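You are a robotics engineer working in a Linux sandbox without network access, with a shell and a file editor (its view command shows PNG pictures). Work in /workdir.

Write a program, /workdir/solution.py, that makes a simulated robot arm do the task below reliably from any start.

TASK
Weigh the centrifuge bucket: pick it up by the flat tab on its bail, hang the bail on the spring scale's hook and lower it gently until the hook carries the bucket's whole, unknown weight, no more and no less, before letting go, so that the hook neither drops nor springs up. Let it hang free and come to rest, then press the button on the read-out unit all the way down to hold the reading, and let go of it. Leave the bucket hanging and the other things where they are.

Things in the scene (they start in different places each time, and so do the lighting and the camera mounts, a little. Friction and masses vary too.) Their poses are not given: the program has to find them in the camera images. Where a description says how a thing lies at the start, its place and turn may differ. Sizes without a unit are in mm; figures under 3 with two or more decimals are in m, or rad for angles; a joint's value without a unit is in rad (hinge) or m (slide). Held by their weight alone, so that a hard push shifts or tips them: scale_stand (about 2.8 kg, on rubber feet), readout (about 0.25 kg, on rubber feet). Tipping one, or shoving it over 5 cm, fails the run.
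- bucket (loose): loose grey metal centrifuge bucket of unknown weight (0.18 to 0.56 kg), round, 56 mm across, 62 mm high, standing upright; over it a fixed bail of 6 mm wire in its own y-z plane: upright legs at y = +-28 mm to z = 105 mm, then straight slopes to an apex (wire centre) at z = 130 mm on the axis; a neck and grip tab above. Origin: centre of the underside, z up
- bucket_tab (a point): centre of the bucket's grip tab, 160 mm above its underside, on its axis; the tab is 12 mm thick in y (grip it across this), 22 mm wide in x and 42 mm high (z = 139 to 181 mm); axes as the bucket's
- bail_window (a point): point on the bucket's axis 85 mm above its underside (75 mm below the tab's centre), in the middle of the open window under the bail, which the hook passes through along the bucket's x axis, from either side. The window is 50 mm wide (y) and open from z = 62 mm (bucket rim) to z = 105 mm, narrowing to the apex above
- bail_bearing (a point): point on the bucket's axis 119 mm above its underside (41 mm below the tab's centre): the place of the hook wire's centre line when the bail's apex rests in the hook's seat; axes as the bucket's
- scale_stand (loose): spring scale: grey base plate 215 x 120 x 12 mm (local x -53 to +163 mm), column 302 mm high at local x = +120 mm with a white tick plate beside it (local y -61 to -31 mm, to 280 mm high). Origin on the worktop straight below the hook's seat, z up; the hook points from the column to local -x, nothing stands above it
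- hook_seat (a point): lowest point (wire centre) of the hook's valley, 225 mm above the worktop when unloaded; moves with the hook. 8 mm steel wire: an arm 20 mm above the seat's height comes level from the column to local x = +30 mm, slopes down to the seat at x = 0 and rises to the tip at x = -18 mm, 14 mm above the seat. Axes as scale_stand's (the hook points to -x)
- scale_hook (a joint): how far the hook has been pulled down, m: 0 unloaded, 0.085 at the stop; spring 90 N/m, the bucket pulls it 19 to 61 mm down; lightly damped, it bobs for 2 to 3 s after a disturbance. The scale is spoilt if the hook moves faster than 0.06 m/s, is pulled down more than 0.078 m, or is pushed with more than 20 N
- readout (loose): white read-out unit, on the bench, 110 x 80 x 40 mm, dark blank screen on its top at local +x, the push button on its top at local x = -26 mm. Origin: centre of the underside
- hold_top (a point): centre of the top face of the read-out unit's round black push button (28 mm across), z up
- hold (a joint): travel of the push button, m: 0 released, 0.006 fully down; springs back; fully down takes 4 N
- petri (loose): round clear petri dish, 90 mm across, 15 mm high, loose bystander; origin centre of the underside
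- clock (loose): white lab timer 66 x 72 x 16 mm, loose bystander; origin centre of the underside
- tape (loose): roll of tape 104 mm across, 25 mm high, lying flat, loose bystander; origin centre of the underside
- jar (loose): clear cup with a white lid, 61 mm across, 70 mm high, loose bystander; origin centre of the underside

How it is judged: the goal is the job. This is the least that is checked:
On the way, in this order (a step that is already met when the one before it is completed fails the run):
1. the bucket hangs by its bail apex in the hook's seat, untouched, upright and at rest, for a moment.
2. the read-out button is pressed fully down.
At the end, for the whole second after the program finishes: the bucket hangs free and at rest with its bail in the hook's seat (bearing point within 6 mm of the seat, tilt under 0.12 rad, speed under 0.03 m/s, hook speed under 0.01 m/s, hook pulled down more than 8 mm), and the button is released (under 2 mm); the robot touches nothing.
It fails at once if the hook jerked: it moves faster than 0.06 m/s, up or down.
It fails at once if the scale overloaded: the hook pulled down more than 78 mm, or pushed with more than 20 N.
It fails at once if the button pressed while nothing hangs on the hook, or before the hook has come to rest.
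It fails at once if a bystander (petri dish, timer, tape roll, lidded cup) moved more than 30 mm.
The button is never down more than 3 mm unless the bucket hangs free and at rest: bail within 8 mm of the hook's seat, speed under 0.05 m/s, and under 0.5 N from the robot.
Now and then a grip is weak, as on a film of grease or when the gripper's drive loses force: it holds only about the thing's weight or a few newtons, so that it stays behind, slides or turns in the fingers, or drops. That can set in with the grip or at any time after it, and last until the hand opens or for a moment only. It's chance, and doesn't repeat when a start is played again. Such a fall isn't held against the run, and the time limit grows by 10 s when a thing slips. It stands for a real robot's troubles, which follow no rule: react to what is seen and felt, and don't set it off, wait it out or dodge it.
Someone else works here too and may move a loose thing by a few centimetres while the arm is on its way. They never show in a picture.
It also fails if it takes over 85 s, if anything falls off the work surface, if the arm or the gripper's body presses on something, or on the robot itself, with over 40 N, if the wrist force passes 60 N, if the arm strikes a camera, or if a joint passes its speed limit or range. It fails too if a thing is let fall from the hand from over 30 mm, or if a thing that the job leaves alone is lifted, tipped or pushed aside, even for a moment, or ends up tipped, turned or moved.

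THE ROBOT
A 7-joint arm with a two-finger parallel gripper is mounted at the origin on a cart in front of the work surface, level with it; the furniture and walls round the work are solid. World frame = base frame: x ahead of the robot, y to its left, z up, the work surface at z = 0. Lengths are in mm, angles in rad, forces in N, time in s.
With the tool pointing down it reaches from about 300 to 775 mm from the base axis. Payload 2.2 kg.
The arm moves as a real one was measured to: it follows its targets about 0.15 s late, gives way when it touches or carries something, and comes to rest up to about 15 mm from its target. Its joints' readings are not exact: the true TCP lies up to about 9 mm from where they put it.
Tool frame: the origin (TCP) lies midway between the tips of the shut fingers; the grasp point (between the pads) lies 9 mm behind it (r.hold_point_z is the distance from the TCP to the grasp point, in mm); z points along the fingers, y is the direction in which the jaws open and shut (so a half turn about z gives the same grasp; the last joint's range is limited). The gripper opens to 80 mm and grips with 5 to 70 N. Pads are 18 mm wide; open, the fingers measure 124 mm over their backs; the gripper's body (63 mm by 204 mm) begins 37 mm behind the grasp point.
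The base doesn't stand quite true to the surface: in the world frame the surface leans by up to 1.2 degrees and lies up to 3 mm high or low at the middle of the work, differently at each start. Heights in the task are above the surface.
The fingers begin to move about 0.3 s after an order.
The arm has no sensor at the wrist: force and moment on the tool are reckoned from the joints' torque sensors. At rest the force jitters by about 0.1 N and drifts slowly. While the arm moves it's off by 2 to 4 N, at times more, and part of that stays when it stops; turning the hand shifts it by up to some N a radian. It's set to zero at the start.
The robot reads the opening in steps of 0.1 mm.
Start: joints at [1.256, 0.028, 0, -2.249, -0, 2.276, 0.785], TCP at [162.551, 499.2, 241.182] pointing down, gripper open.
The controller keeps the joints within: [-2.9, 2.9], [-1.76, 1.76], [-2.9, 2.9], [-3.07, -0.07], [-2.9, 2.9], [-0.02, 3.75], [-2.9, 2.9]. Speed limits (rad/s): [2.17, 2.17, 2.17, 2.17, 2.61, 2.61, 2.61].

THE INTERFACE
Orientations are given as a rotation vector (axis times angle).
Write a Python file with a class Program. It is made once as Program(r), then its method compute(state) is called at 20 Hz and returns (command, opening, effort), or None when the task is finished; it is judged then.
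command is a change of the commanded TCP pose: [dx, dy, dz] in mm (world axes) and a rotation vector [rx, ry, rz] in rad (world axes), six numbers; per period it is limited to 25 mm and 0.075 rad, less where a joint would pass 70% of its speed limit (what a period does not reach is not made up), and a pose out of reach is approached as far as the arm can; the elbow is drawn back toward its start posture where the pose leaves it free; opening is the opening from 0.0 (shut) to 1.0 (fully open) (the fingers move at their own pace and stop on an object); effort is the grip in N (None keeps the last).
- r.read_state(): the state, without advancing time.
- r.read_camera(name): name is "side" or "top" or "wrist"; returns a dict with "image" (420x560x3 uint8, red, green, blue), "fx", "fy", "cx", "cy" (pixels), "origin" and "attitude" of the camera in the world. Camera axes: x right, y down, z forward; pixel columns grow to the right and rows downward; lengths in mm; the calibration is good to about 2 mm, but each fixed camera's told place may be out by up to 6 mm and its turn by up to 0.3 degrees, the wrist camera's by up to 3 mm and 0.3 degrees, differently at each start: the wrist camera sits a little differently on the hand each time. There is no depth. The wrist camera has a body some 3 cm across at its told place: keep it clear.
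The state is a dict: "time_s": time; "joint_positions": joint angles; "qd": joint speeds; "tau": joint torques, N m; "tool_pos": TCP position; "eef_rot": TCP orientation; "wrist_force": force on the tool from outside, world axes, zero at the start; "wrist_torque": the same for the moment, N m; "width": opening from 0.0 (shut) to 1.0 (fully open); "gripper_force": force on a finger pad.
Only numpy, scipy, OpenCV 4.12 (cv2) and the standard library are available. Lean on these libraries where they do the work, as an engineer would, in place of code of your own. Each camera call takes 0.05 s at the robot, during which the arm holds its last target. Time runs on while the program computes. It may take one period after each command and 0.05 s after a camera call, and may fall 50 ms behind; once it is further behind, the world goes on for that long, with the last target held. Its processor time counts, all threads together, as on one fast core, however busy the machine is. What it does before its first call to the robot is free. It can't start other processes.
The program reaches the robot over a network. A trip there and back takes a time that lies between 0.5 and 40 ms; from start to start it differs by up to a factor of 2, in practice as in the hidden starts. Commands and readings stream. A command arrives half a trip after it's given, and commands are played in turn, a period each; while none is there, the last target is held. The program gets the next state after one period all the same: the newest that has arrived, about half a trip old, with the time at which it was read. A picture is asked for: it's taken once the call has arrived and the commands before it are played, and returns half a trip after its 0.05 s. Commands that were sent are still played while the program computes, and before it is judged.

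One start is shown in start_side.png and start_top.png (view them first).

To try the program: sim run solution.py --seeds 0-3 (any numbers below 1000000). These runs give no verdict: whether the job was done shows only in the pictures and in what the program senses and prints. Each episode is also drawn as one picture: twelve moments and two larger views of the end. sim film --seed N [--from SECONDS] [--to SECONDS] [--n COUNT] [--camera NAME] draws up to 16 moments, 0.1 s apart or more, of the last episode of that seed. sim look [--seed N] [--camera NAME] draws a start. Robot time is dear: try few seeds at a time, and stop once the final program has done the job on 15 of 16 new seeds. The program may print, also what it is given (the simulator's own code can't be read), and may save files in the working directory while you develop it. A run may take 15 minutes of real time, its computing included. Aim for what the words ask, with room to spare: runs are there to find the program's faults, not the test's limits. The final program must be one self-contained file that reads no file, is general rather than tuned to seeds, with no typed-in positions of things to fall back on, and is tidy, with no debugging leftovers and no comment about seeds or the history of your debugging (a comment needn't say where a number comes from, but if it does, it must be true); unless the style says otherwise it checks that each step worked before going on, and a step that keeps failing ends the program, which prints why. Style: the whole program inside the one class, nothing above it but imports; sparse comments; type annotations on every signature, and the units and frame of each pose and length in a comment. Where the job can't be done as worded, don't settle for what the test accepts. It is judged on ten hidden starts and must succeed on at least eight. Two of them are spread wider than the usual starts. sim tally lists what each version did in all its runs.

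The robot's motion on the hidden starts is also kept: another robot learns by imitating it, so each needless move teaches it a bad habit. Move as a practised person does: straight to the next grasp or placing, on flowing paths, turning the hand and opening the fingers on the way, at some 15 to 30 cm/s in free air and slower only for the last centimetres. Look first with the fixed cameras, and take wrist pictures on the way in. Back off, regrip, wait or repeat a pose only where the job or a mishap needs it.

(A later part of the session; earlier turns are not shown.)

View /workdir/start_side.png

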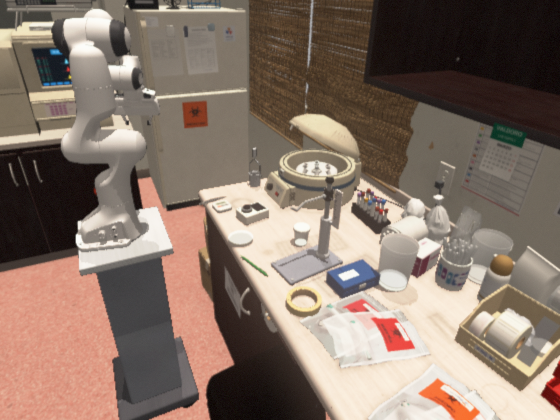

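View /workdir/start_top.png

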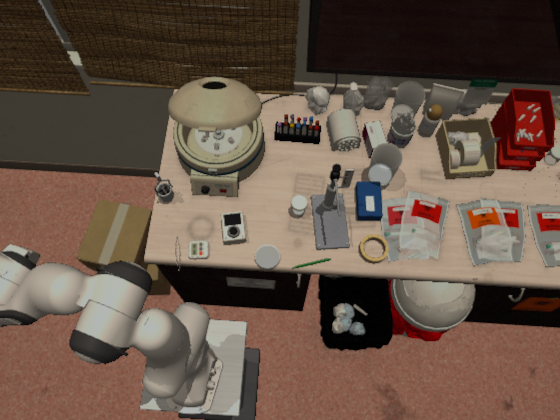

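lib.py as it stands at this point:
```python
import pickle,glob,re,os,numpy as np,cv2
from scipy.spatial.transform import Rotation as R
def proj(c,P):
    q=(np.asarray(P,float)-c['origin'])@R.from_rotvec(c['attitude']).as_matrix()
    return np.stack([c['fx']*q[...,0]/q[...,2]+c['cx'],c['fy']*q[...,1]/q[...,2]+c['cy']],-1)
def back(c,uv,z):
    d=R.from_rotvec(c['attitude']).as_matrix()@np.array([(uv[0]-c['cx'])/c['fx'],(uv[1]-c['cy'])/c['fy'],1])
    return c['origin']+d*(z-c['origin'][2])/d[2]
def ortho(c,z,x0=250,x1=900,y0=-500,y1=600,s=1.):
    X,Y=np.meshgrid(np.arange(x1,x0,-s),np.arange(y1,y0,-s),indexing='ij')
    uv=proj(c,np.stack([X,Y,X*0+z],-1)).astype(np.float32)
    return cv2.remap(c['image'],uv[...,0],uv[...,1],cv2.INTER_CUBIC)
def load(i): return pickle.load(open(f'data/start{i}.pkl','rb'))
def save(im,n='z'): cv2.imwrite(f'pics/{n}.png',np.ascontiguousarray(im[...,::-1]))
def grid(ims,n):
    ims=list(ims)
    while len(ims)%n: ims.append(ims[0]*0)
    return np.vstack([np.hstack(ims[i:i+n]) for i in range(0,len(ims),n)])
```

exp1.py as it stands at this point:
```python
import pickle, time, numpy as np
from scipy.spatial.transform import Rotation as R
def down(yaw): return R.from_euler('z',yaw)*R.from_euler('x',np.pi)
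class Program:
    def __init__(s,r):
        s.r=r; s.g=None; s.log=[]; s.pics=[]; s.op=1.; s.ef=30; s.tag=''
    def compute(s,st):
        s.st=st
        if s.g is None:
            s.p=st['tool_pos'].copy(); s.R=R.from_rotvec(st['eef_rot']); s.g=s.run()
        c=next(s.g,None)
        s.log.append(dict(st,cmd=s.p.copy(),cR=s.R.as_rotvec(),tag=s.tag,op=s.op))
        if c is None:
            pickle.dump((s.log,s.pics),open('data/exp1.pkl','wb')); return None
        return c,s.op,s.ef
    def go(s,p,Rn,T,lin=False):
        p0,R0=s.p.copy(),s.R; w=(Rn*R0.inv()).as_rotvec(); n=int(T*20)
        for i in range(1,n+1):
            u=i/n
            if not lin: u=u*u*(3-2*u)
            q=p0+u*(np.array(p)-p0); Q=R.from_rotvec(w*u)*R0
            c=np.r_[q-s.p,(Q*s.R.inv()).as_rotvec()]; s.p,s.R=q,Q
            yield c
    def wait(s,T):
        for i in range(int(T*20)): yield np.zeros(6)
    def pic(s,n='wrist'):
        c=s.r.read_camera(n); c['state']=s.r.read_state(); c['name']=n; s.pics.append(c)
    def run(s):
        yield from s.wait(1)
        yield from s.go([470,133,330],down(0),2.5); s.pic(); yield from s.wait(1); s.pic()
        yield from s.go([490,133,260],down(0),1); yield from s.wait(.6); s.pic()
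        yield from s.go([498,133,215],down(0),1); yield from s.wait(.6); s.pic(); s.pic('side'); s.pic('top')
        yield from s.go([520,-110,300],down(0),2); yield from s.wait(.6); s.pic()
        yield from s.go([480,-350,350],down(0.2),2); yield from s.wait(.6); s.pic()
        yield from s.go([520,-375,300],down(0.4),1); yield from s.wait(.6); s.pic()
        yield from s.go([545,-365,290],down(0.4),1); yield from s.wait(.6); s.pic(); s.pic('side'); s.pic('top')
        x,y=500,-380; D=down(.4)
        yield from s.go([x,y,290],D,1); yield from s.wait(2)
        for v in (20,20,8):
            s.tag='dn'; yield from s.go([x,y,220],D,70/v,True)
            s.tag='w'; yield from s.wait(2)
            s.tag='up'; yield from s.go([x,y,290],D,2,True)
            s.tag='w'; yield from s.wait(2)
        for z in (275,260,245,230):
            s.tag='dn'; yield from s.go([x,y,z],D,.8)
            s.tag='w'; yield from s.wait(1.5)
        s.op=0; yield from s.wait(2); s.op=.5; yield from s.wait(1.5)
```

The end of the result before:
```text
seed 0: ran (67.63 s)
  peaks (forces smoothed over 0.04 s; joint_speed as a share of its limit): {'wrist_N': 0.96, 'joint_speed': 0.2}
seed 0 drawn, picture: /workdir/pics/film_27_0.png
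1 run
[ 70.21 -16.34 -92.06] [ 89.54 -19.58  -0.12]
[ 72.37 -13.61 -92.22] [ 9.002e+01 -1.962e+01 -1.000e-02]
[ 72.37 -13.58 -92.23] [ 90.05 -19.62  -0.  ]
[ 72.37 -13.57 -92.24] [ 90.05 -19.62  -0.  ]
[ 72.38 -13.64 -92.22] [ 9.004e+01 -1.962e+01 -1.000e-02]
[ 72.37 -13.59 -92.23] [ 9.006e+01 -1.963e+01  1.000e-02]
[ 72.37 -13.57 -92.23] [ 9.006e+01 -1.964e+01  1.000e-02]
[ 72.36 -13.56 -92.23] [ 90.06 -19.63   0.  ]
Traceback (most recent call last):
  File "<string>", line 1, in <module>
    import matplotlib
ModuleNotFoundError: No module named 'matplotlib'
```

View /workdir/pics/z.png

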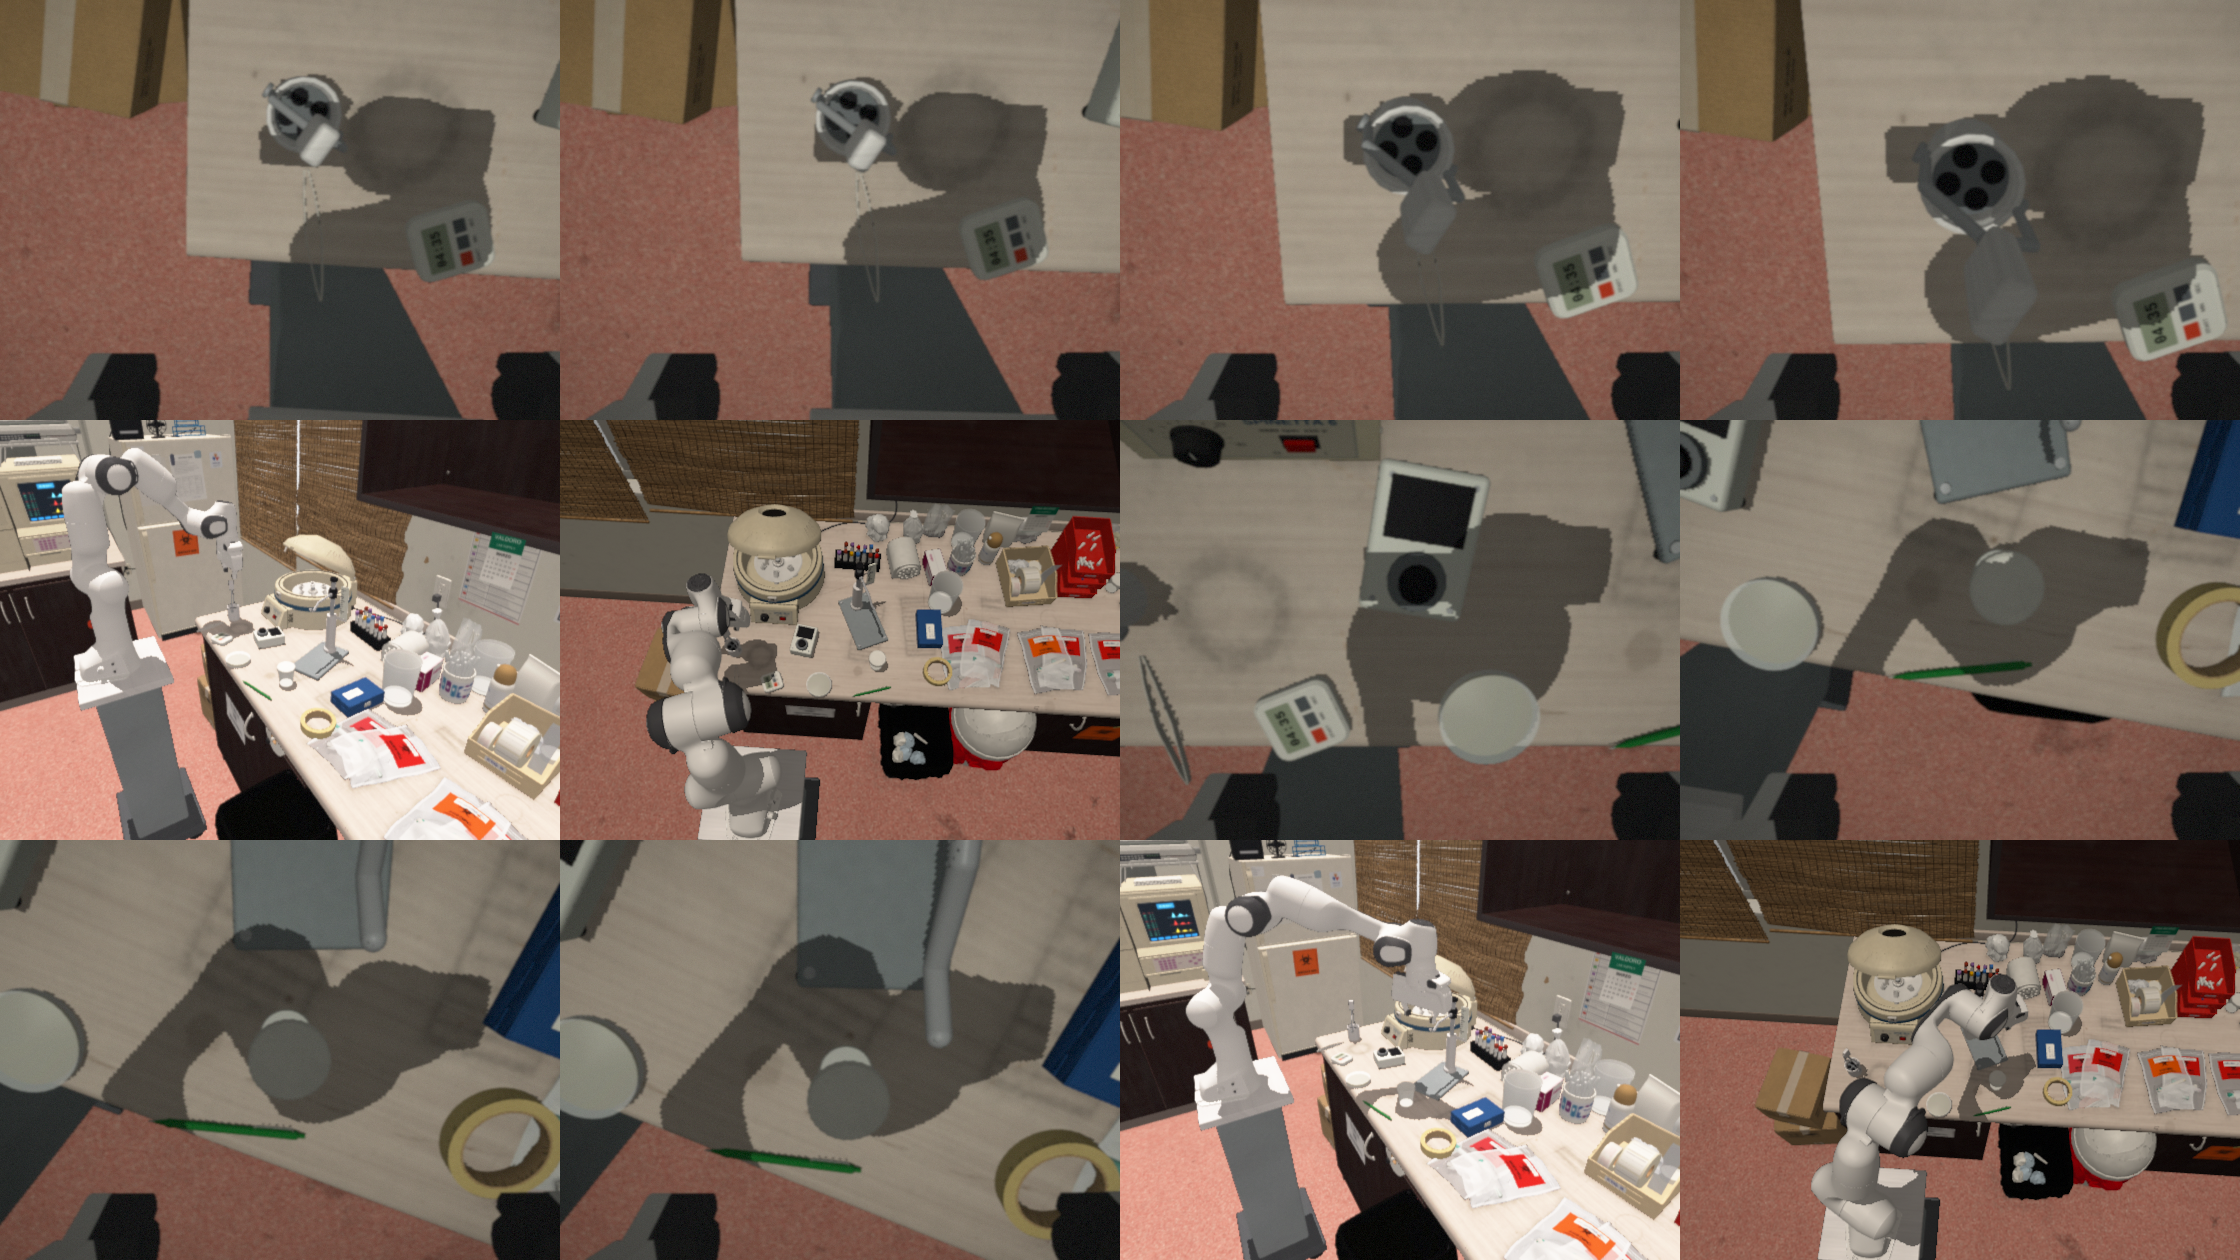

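```bash
cd /workdir; cat >> lib.py <<'E'
COL=[(220,0,0),(0,150,0),(0,0,230),(200,140,0),(160,0,160),(0,160,160),(0,0,0)]
def plot(t,panels,name='z',W=1800,H=220):
    out=[]
    for title,Y in panels:
        Y=np.asarray(Y,float).reshape(len(t),-1); im=np.full((H,W,3),255,np.uint8)
        lo,hi=np.nanmin(Y),np.nanmax(Y); hi+=1e-9
        fx=lambda x:60+(x-t[0])/(t[-1]-t[0])*(W-70); fy=lambda y:H-15-(y-lo)/(hi-lo)*(H-30)
        def ticks(a,b,n):
            s=10**np.floor(np.log10((b-a)/n)); s*=[m for m in (1,2,5,10) if (b-a)/(s*m)<=n*1.3][0]
            return np.arange(np.ceil(a/s)*s,b,s)
        for y in ticks(lo,hi,7):
            cv2.line(im,(60,int(fy(y))),(W,int(fy(y))),(220,220,220)); cv2.putText(im,'%.4g'%round(y,8),(2,int(fy(y))+4),0,.4,(0,0,0))
        for x in ticks(t[0],t[-1],30):
            cv2.line(im,(int(fx(x)),0),(int(fx(x)),H),(220,220,220)); cv2.putText(im,'%.4g'%x,(int(fx(x)),H-3),0,.4,(0,0,0))
        for k in range(Y.shape[1]):
            cv2.polylines(im,[(np.c_[fx(t),fy(Y[:,k])]*8).astype(np.int32)],False,COL[k%7],1,cv2.LINE_AA,3)
        cv2.putText(im,title,(70,14),0,.5,(0,0,0)); im[-1]=0; out.append(im)
    save(np.vstack(out),name)
def arr(L): return {k:np.array([l[k] for l in L]) for k in L[0]}
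DH=[(0,.333,0),(0,0,-np.pi/2),(0,.316,np.pi/2),(.0825,0,np.pi/2),(-.0825,.384,-np.pi/2),(0,0,np.pi/2),(.088,0,np.pi/2)]
def fk(q):
    T=np.eye(4); Ts=[]
    for (a,d,al),th in zip(DH,q):
        ca,sa,c,s=np.cos(al),np.sin(al),np.cos(th),np.sin(th)
        T=T@np.array([[c,-s,0,a],[s*ca,c*ca,-sa,-d*sa],[s*sa,c*sa,ca,d*ca],[0,0,0,1]]); Ts.append(T)
    return Ts
def jac(q,p):
    return np.array([np.r_[np.cross(T[:3,2],p/1e3-T[:3,3]),T[:3,2]] for T in fk(q)]).T
E
python3 -c "
from lib import *
L,P=pickle.load(open('data/exp1.pkl','rb')); A=arr(L); t=A['time_s']
er=(R.from_rotvec(A['eef_rot'])*R.from_rotvec(A['cR']).inv()).as_rotvec()
plot(t,[('z',np.c_[A['tool_pos'][:,2],A['cmd'][:,2]]),('err',np.clip(A['tool_pos']-A['cmd'],-15,15)),('roterr',np.clip(er,-.04,.04)),('F',A['wrist_force']),('M',A['wrist_torque']),('qd',np.clip(A['qd'],-.2,.2)),('w',np.c_[A['width'],A['op'],A['gripper_force']/30])])
T=fk(A['joint_positions'][-1])[-1]; print(np.linalg.inv(T)@np.r_[A['tool_pos'][-1]/1e3,1])
te=np.array([jac(q,p).T@np.r_[f,m] for q,p,f,m in zip(A['joint_positions'],A['tool_pos'],A['wrist_force'],A['wrist_torque'])])
plot(t,[('te%d'%i,te[:,i]) for i in range(7)],'z2')
"
```

View /workdir/pics/z.png

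View /workdir/pics/z2.png

```text
[ 1.66533454e-16 -3.88578059e-16  2.19200000e-01  1.00000000e+00]
```

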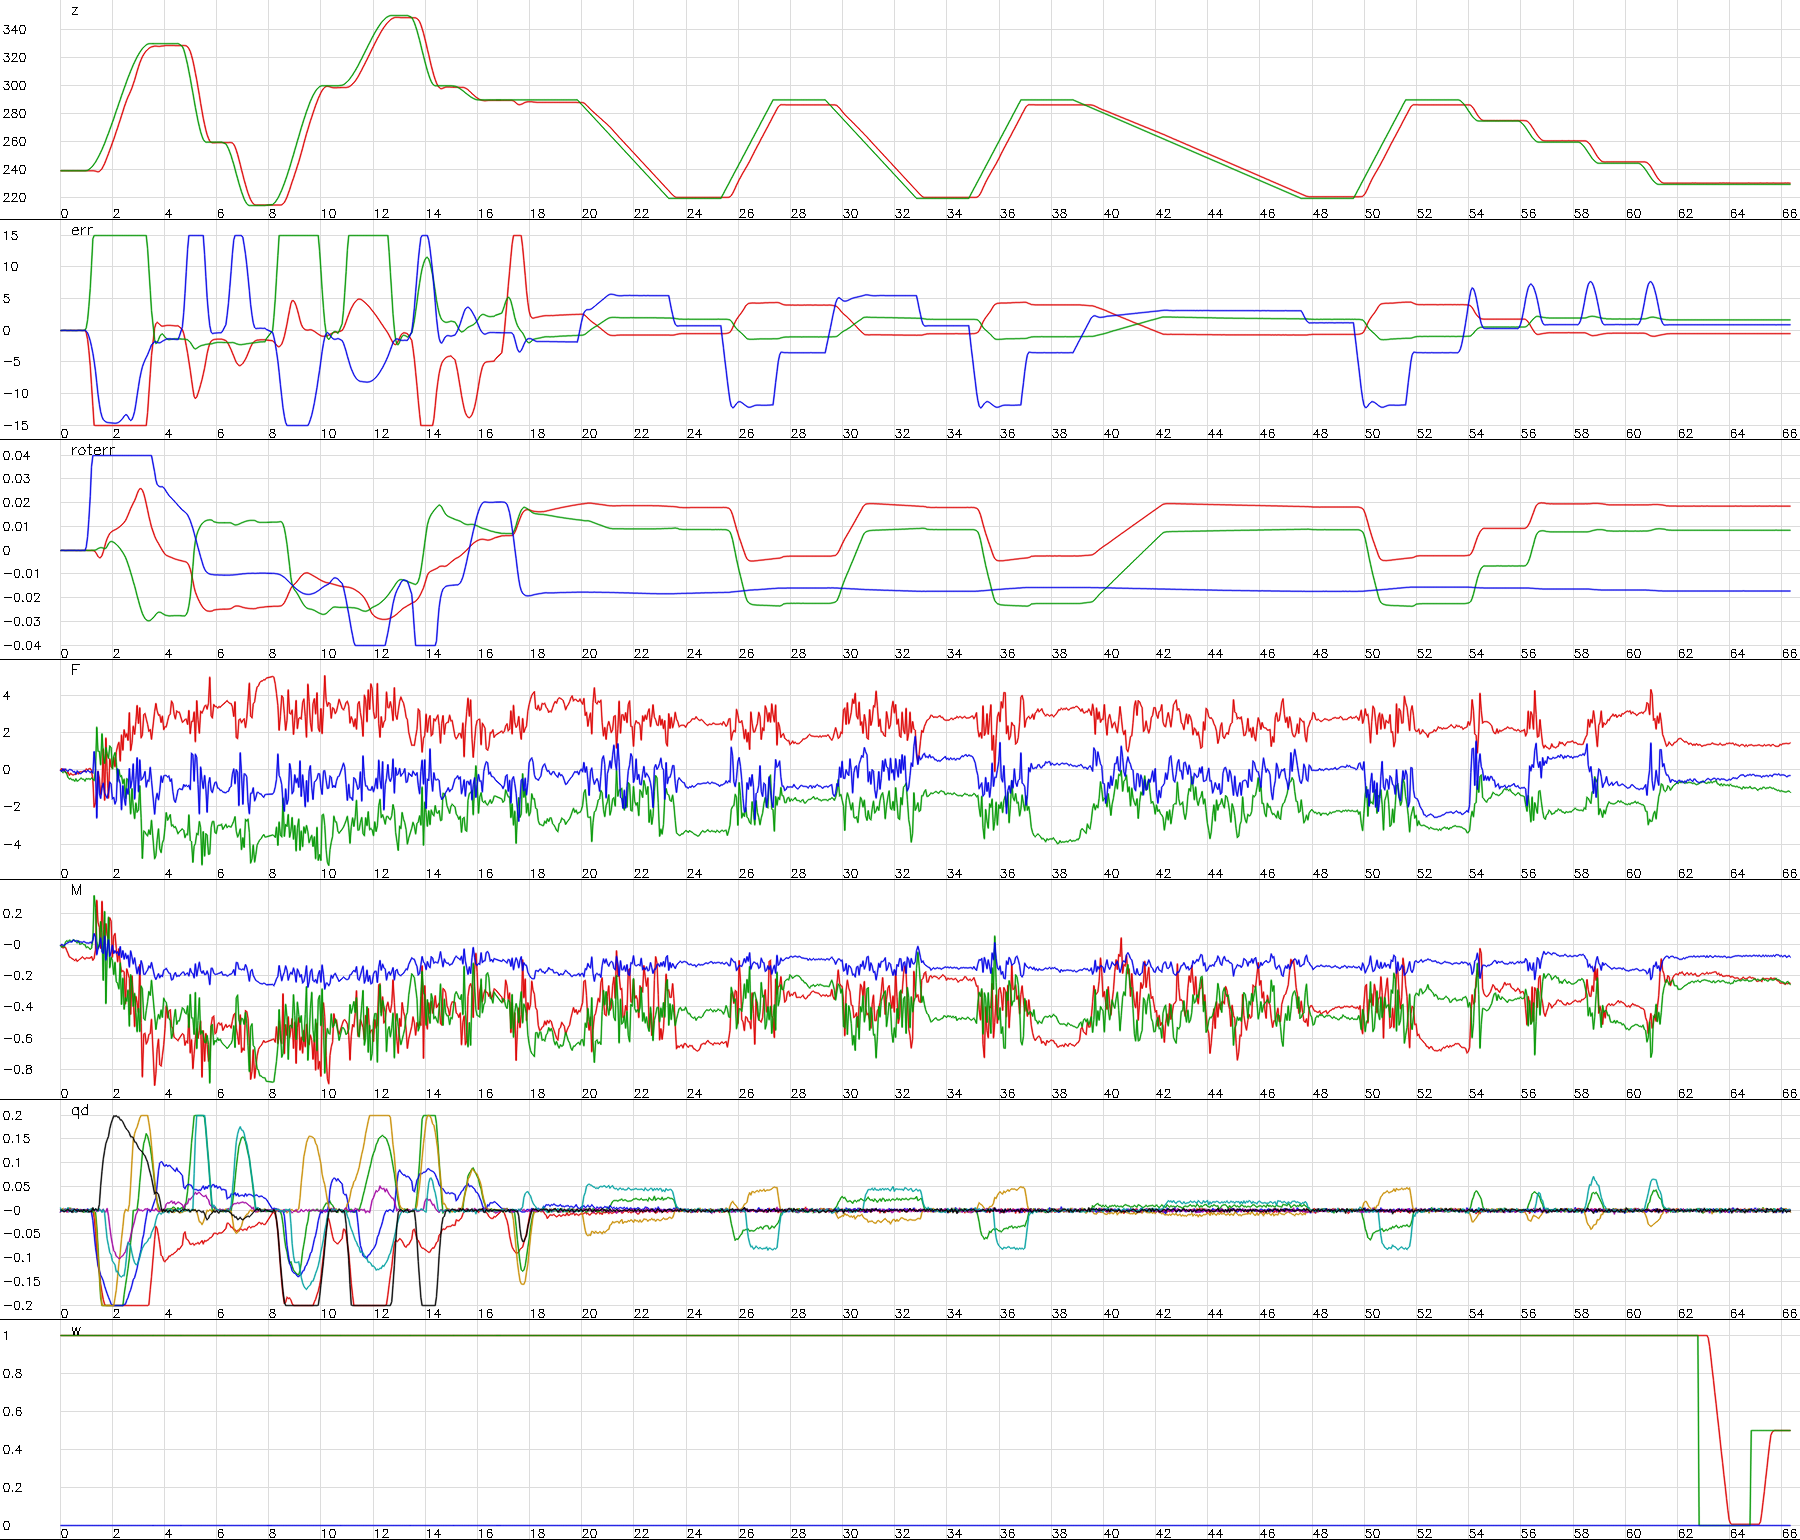

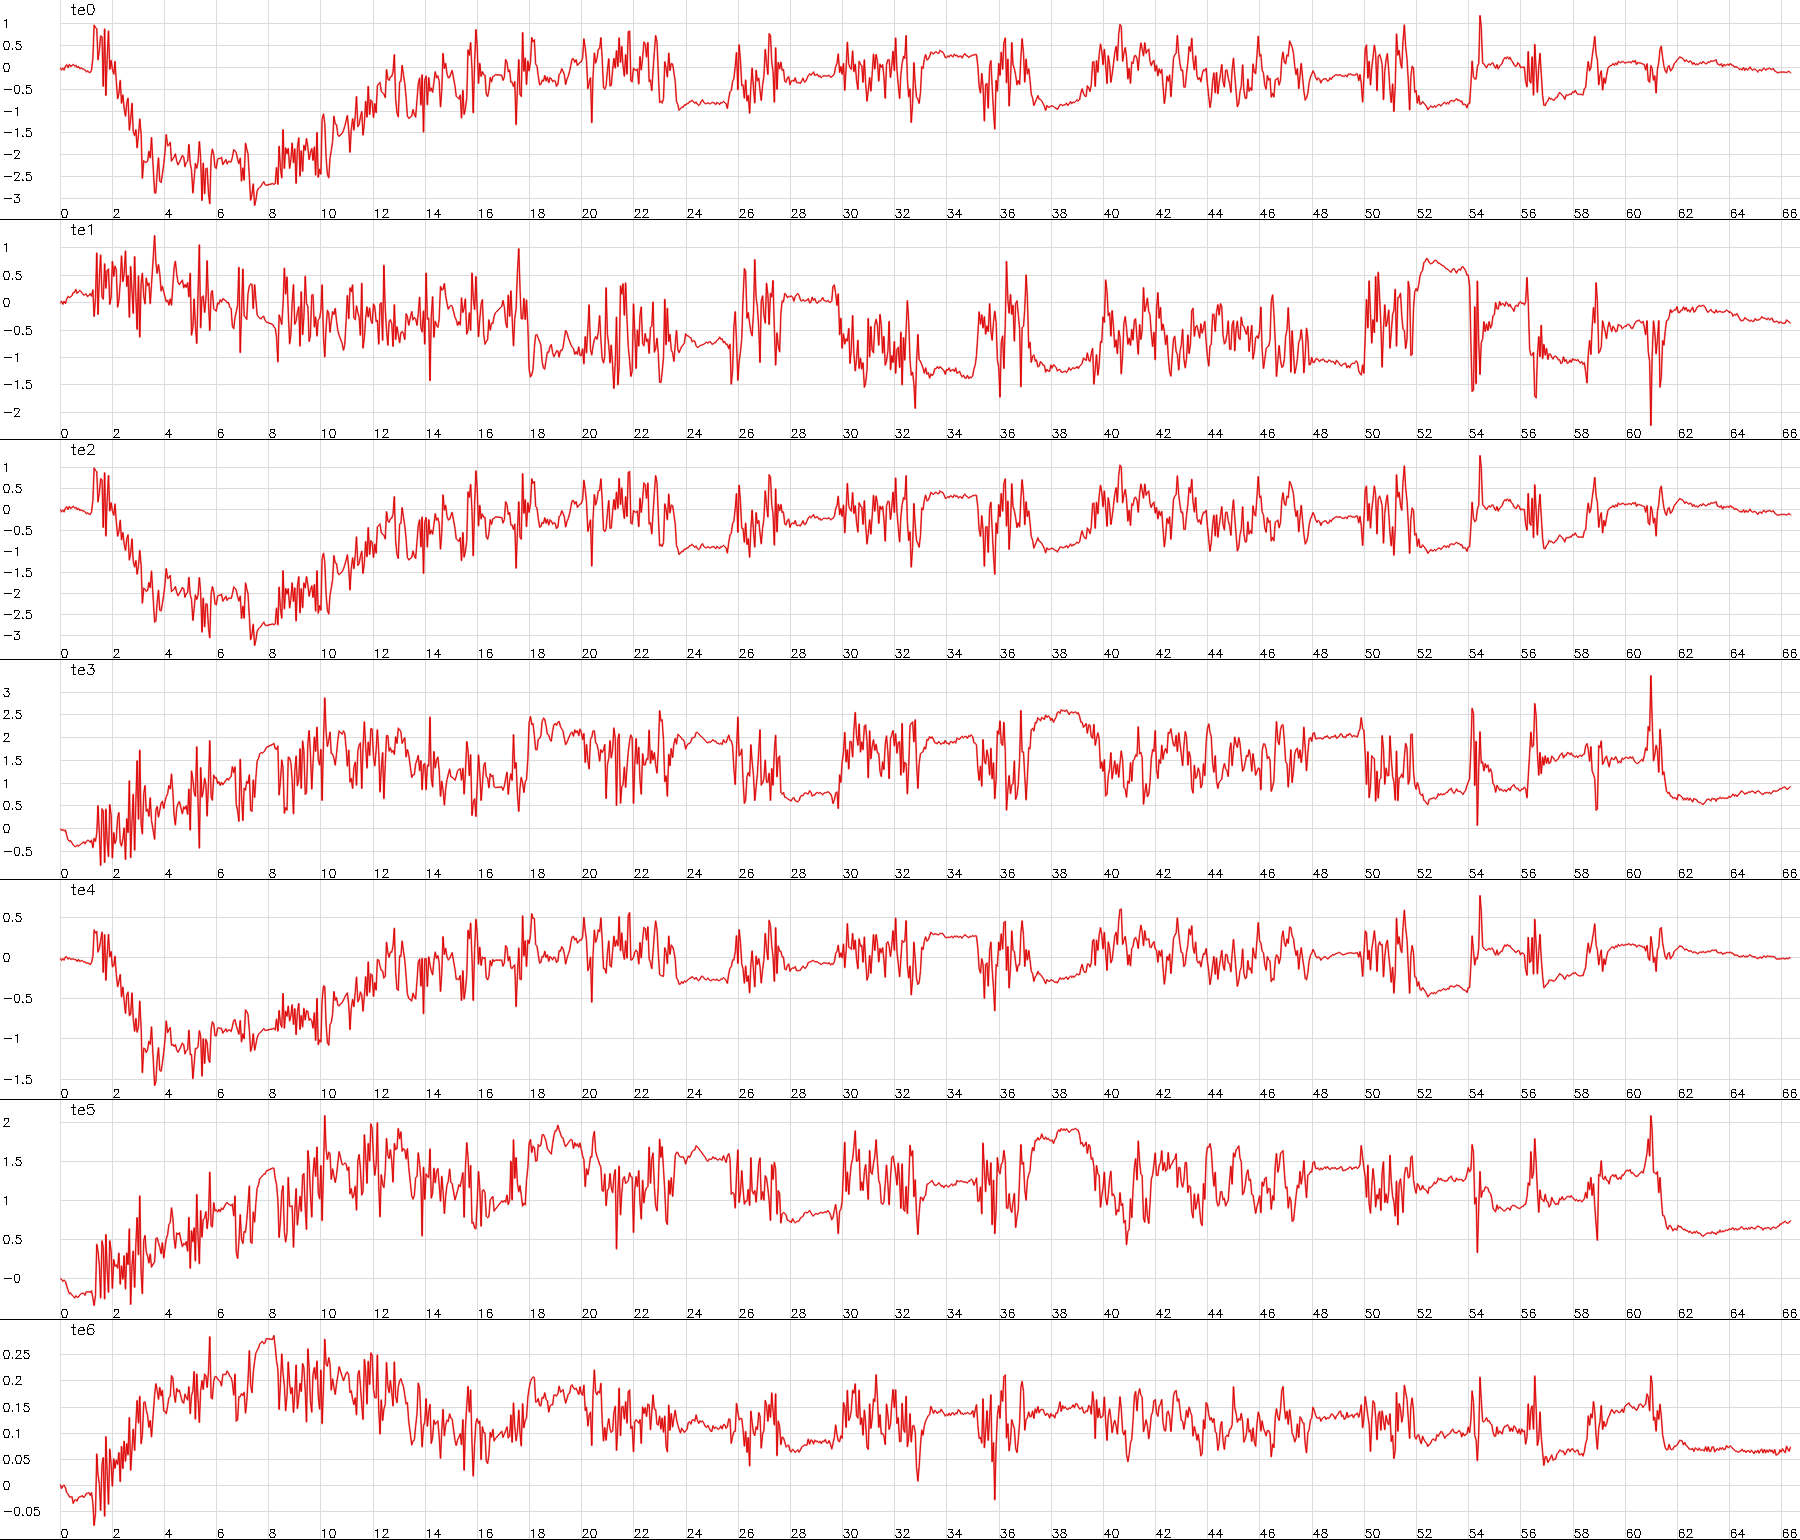

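```bash
cd /workdir; cat >> lib.py <<'E'
def gregr(q):
    # regressor: gravity torque vs (m, mc) of every link
    Ts=fk(q); Y=np.zeros((7,28)); g=np.array([0,0,9.81])
    for k,T in enumerate(Ts):
        for j in range(k+1):
            z,o=Ts[j][:3,2],Ts[j][:3,3]
            Y[j,4*k]=z@np.cross(T[:3,3]-o,g)
            for a in range(3): Y[j,4*k+1+a]=z@np.cross(T[:3,a],g)
    return Y
MM=[(4.970684,.003875,.002081,-.04762),(.646926,-.003141,-.02872,.003495),(3.228604,.027518,.039252,-.066502),(3.587895,-.05317,.104419,.027454),(1.225946,-.011953,.041065,-.038437),(1.666555,.060149,-.014117,-.010517),(.735522,.010517,-.004252,.061597)]
PHI=np.array([[m,m*x,m*y,m*z] for m,x,y,z in MM]); PHI[6]+=.76*np.array([1,-.007,.007,.107+.03]); PHI=PHI.ravel()
E
python3 -c "
from lib import *
L,P=pickle.load(open('data/exp1.pkl','rb')); A=arr(L); t=A['time_s']
Y=np.array([gregr(q) for q in A['joint_positions']])
r=A['tau']-Y@PHI
plot(t,[('r%d'%i,r[:,i]) for i in range(7)],'z2')
m=(t>19)
X=np.c_[A['wrist_force'],A['wrist_torque']][m]; print(np.corrcoef(X.T).round(2),X.std(0))
print(r[-80:].std(0), A['joint_positions'][-80:].std(0))
"
```

View /workdir/pics/z2.png

```text
[[ 1.   -0.31  0.06 -0.28 -0.99 -0.99]
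 [-0.31  1.    0.13  0.97  0.28  0.21]
 [ 0.06  0.13  1.    0.37 -0.09 -0.07]
 [-0.28  0.97  0.37  1.    0.25  0.18]
 [-0.99  0.28 -0.09  0.25  1.    0.98]
 [-0.99  0.21 -0.07  0.18  0.98  1.  ]] [0.72127097 0.86386975 0.78168427 0.15325958 0.12272332 0.03730479]
[0.08334618 0.08704987 0.08364818 0.0854863  0.02441747 0.03157479
 0.01006587] [3.60675802e-06 3.54274387e-06 4.09538727e-06 3.84966505e-06
 3.76077967e-06 3.63853842e-06 3.36235860e-06]
```

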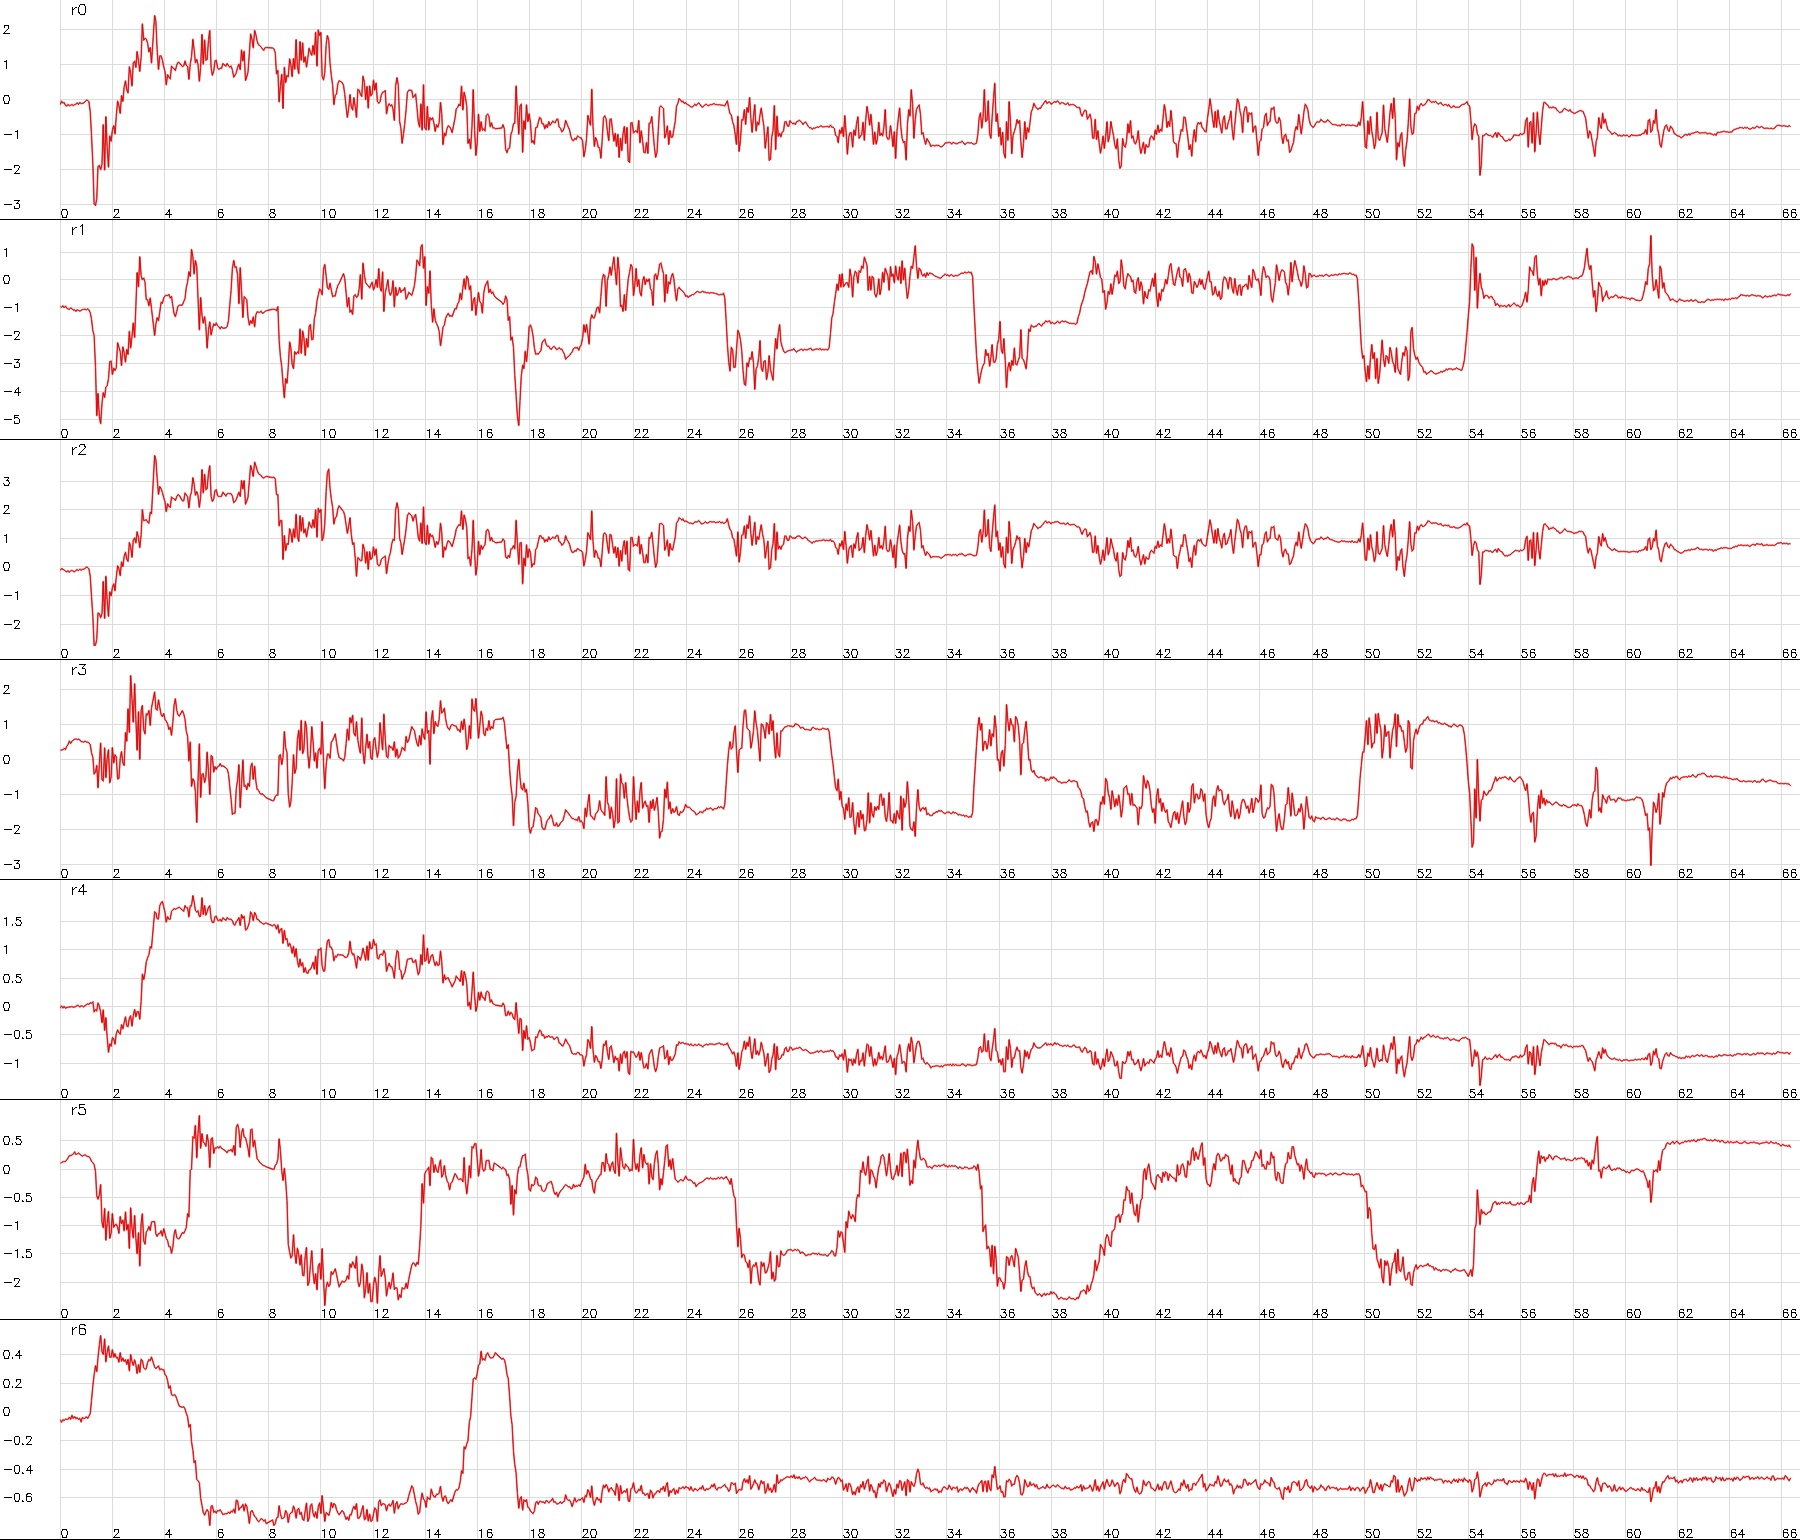

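```bash
cd /workdir; python3 -c "
from lib import *
L,P=pickle.load(open('data/exp1.pkl','rb'))
def cr(i,x,y,w=200,g=1): return np.clip(cv2.resize(P[i]['image'][y:y+w,x:x+w],(700,700),interpolation=cv2.INTER_CUBIC)*float(g),0,255).astype(np.uint8)
save(grid([cr(1,230,50,140,1.3),cr(2,210,80,190,2),cr(3,190,110,240,2),cr(6,220,30,190,1.5),cr(8,210,0,200,1.8),cr(9,220,0,230,1.8)],3))
A=arr(L); t=A['time_s']
Rt=R.from_rotvec(A['eef_rot']).inv(); F=Rt.apply(A['wrist_force']); M=Rt.apply(A['wrist_torque'])
for nm,F,M in (('tool',F,M),('world',A['wrist_force'],A['wrist_torque'])):
  for a,b in ((1,8),(8,18),(19,66)):
    m=(t>a)&(t<b); X=np.c_[F,np.ones(len(t))][m]; B=np.linalg.lstsq(X,M[m],rcond=None)[0]; print(nm,a,b,B.T.round(3),(M[m]-X@B).std(0).round(4),sep='\n')
"
```

View /workdir/pics/z.png

```text
tool
1
8
[[ 0.012 -0.163 -0.047 -0.034]
 [ 0.182 -0.004 -0.015 -0.015]
 [ 0.049  0.012 -0.003 -0.003]]
[0.0186 0.0244 0.0068]
tool
8
18
[[ 0.01  -0.16  -0.054 -0.036]
 [ 0.167 -0.001 -0.011 -0.006]
 [ 0.046  0.012 -0.001  0.012]]
[0.0215 0.0204 0.0077]
tool
19
66
[[-0.002 -0.166 -0.041 -0.03 ]
 [ 0.17  -0.002 -0.02  -0.023]
 [ 0.049  0.014 -0.     0.002]]
[0.0192 0.0135 0.0036]
world
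1
8
[[ 0.006  0.164  0.04  -0.019]
 [-0.171 -0.012  0.005 -0.032]
 [-0.042  0.008  0.002 -0.017]]
[0.0194 0.0347 0.0214]
world
8
18
[[ 0.008  0.157  0.053 -0.044]
 [-0.165 -0.008  0.    -0.019]
 [-0.053  0.017 -0.002  0.037]]
[0.0207 0.0243 0.0192]
world
19
66
[[-0.001  0.166  0.048 -0.035]
 [-0.169 -0.004 -0.003  0.011]
 [-0.053 -0.005  0.001 -0.002]]
[0.0138 0.0191 0.0043]
```

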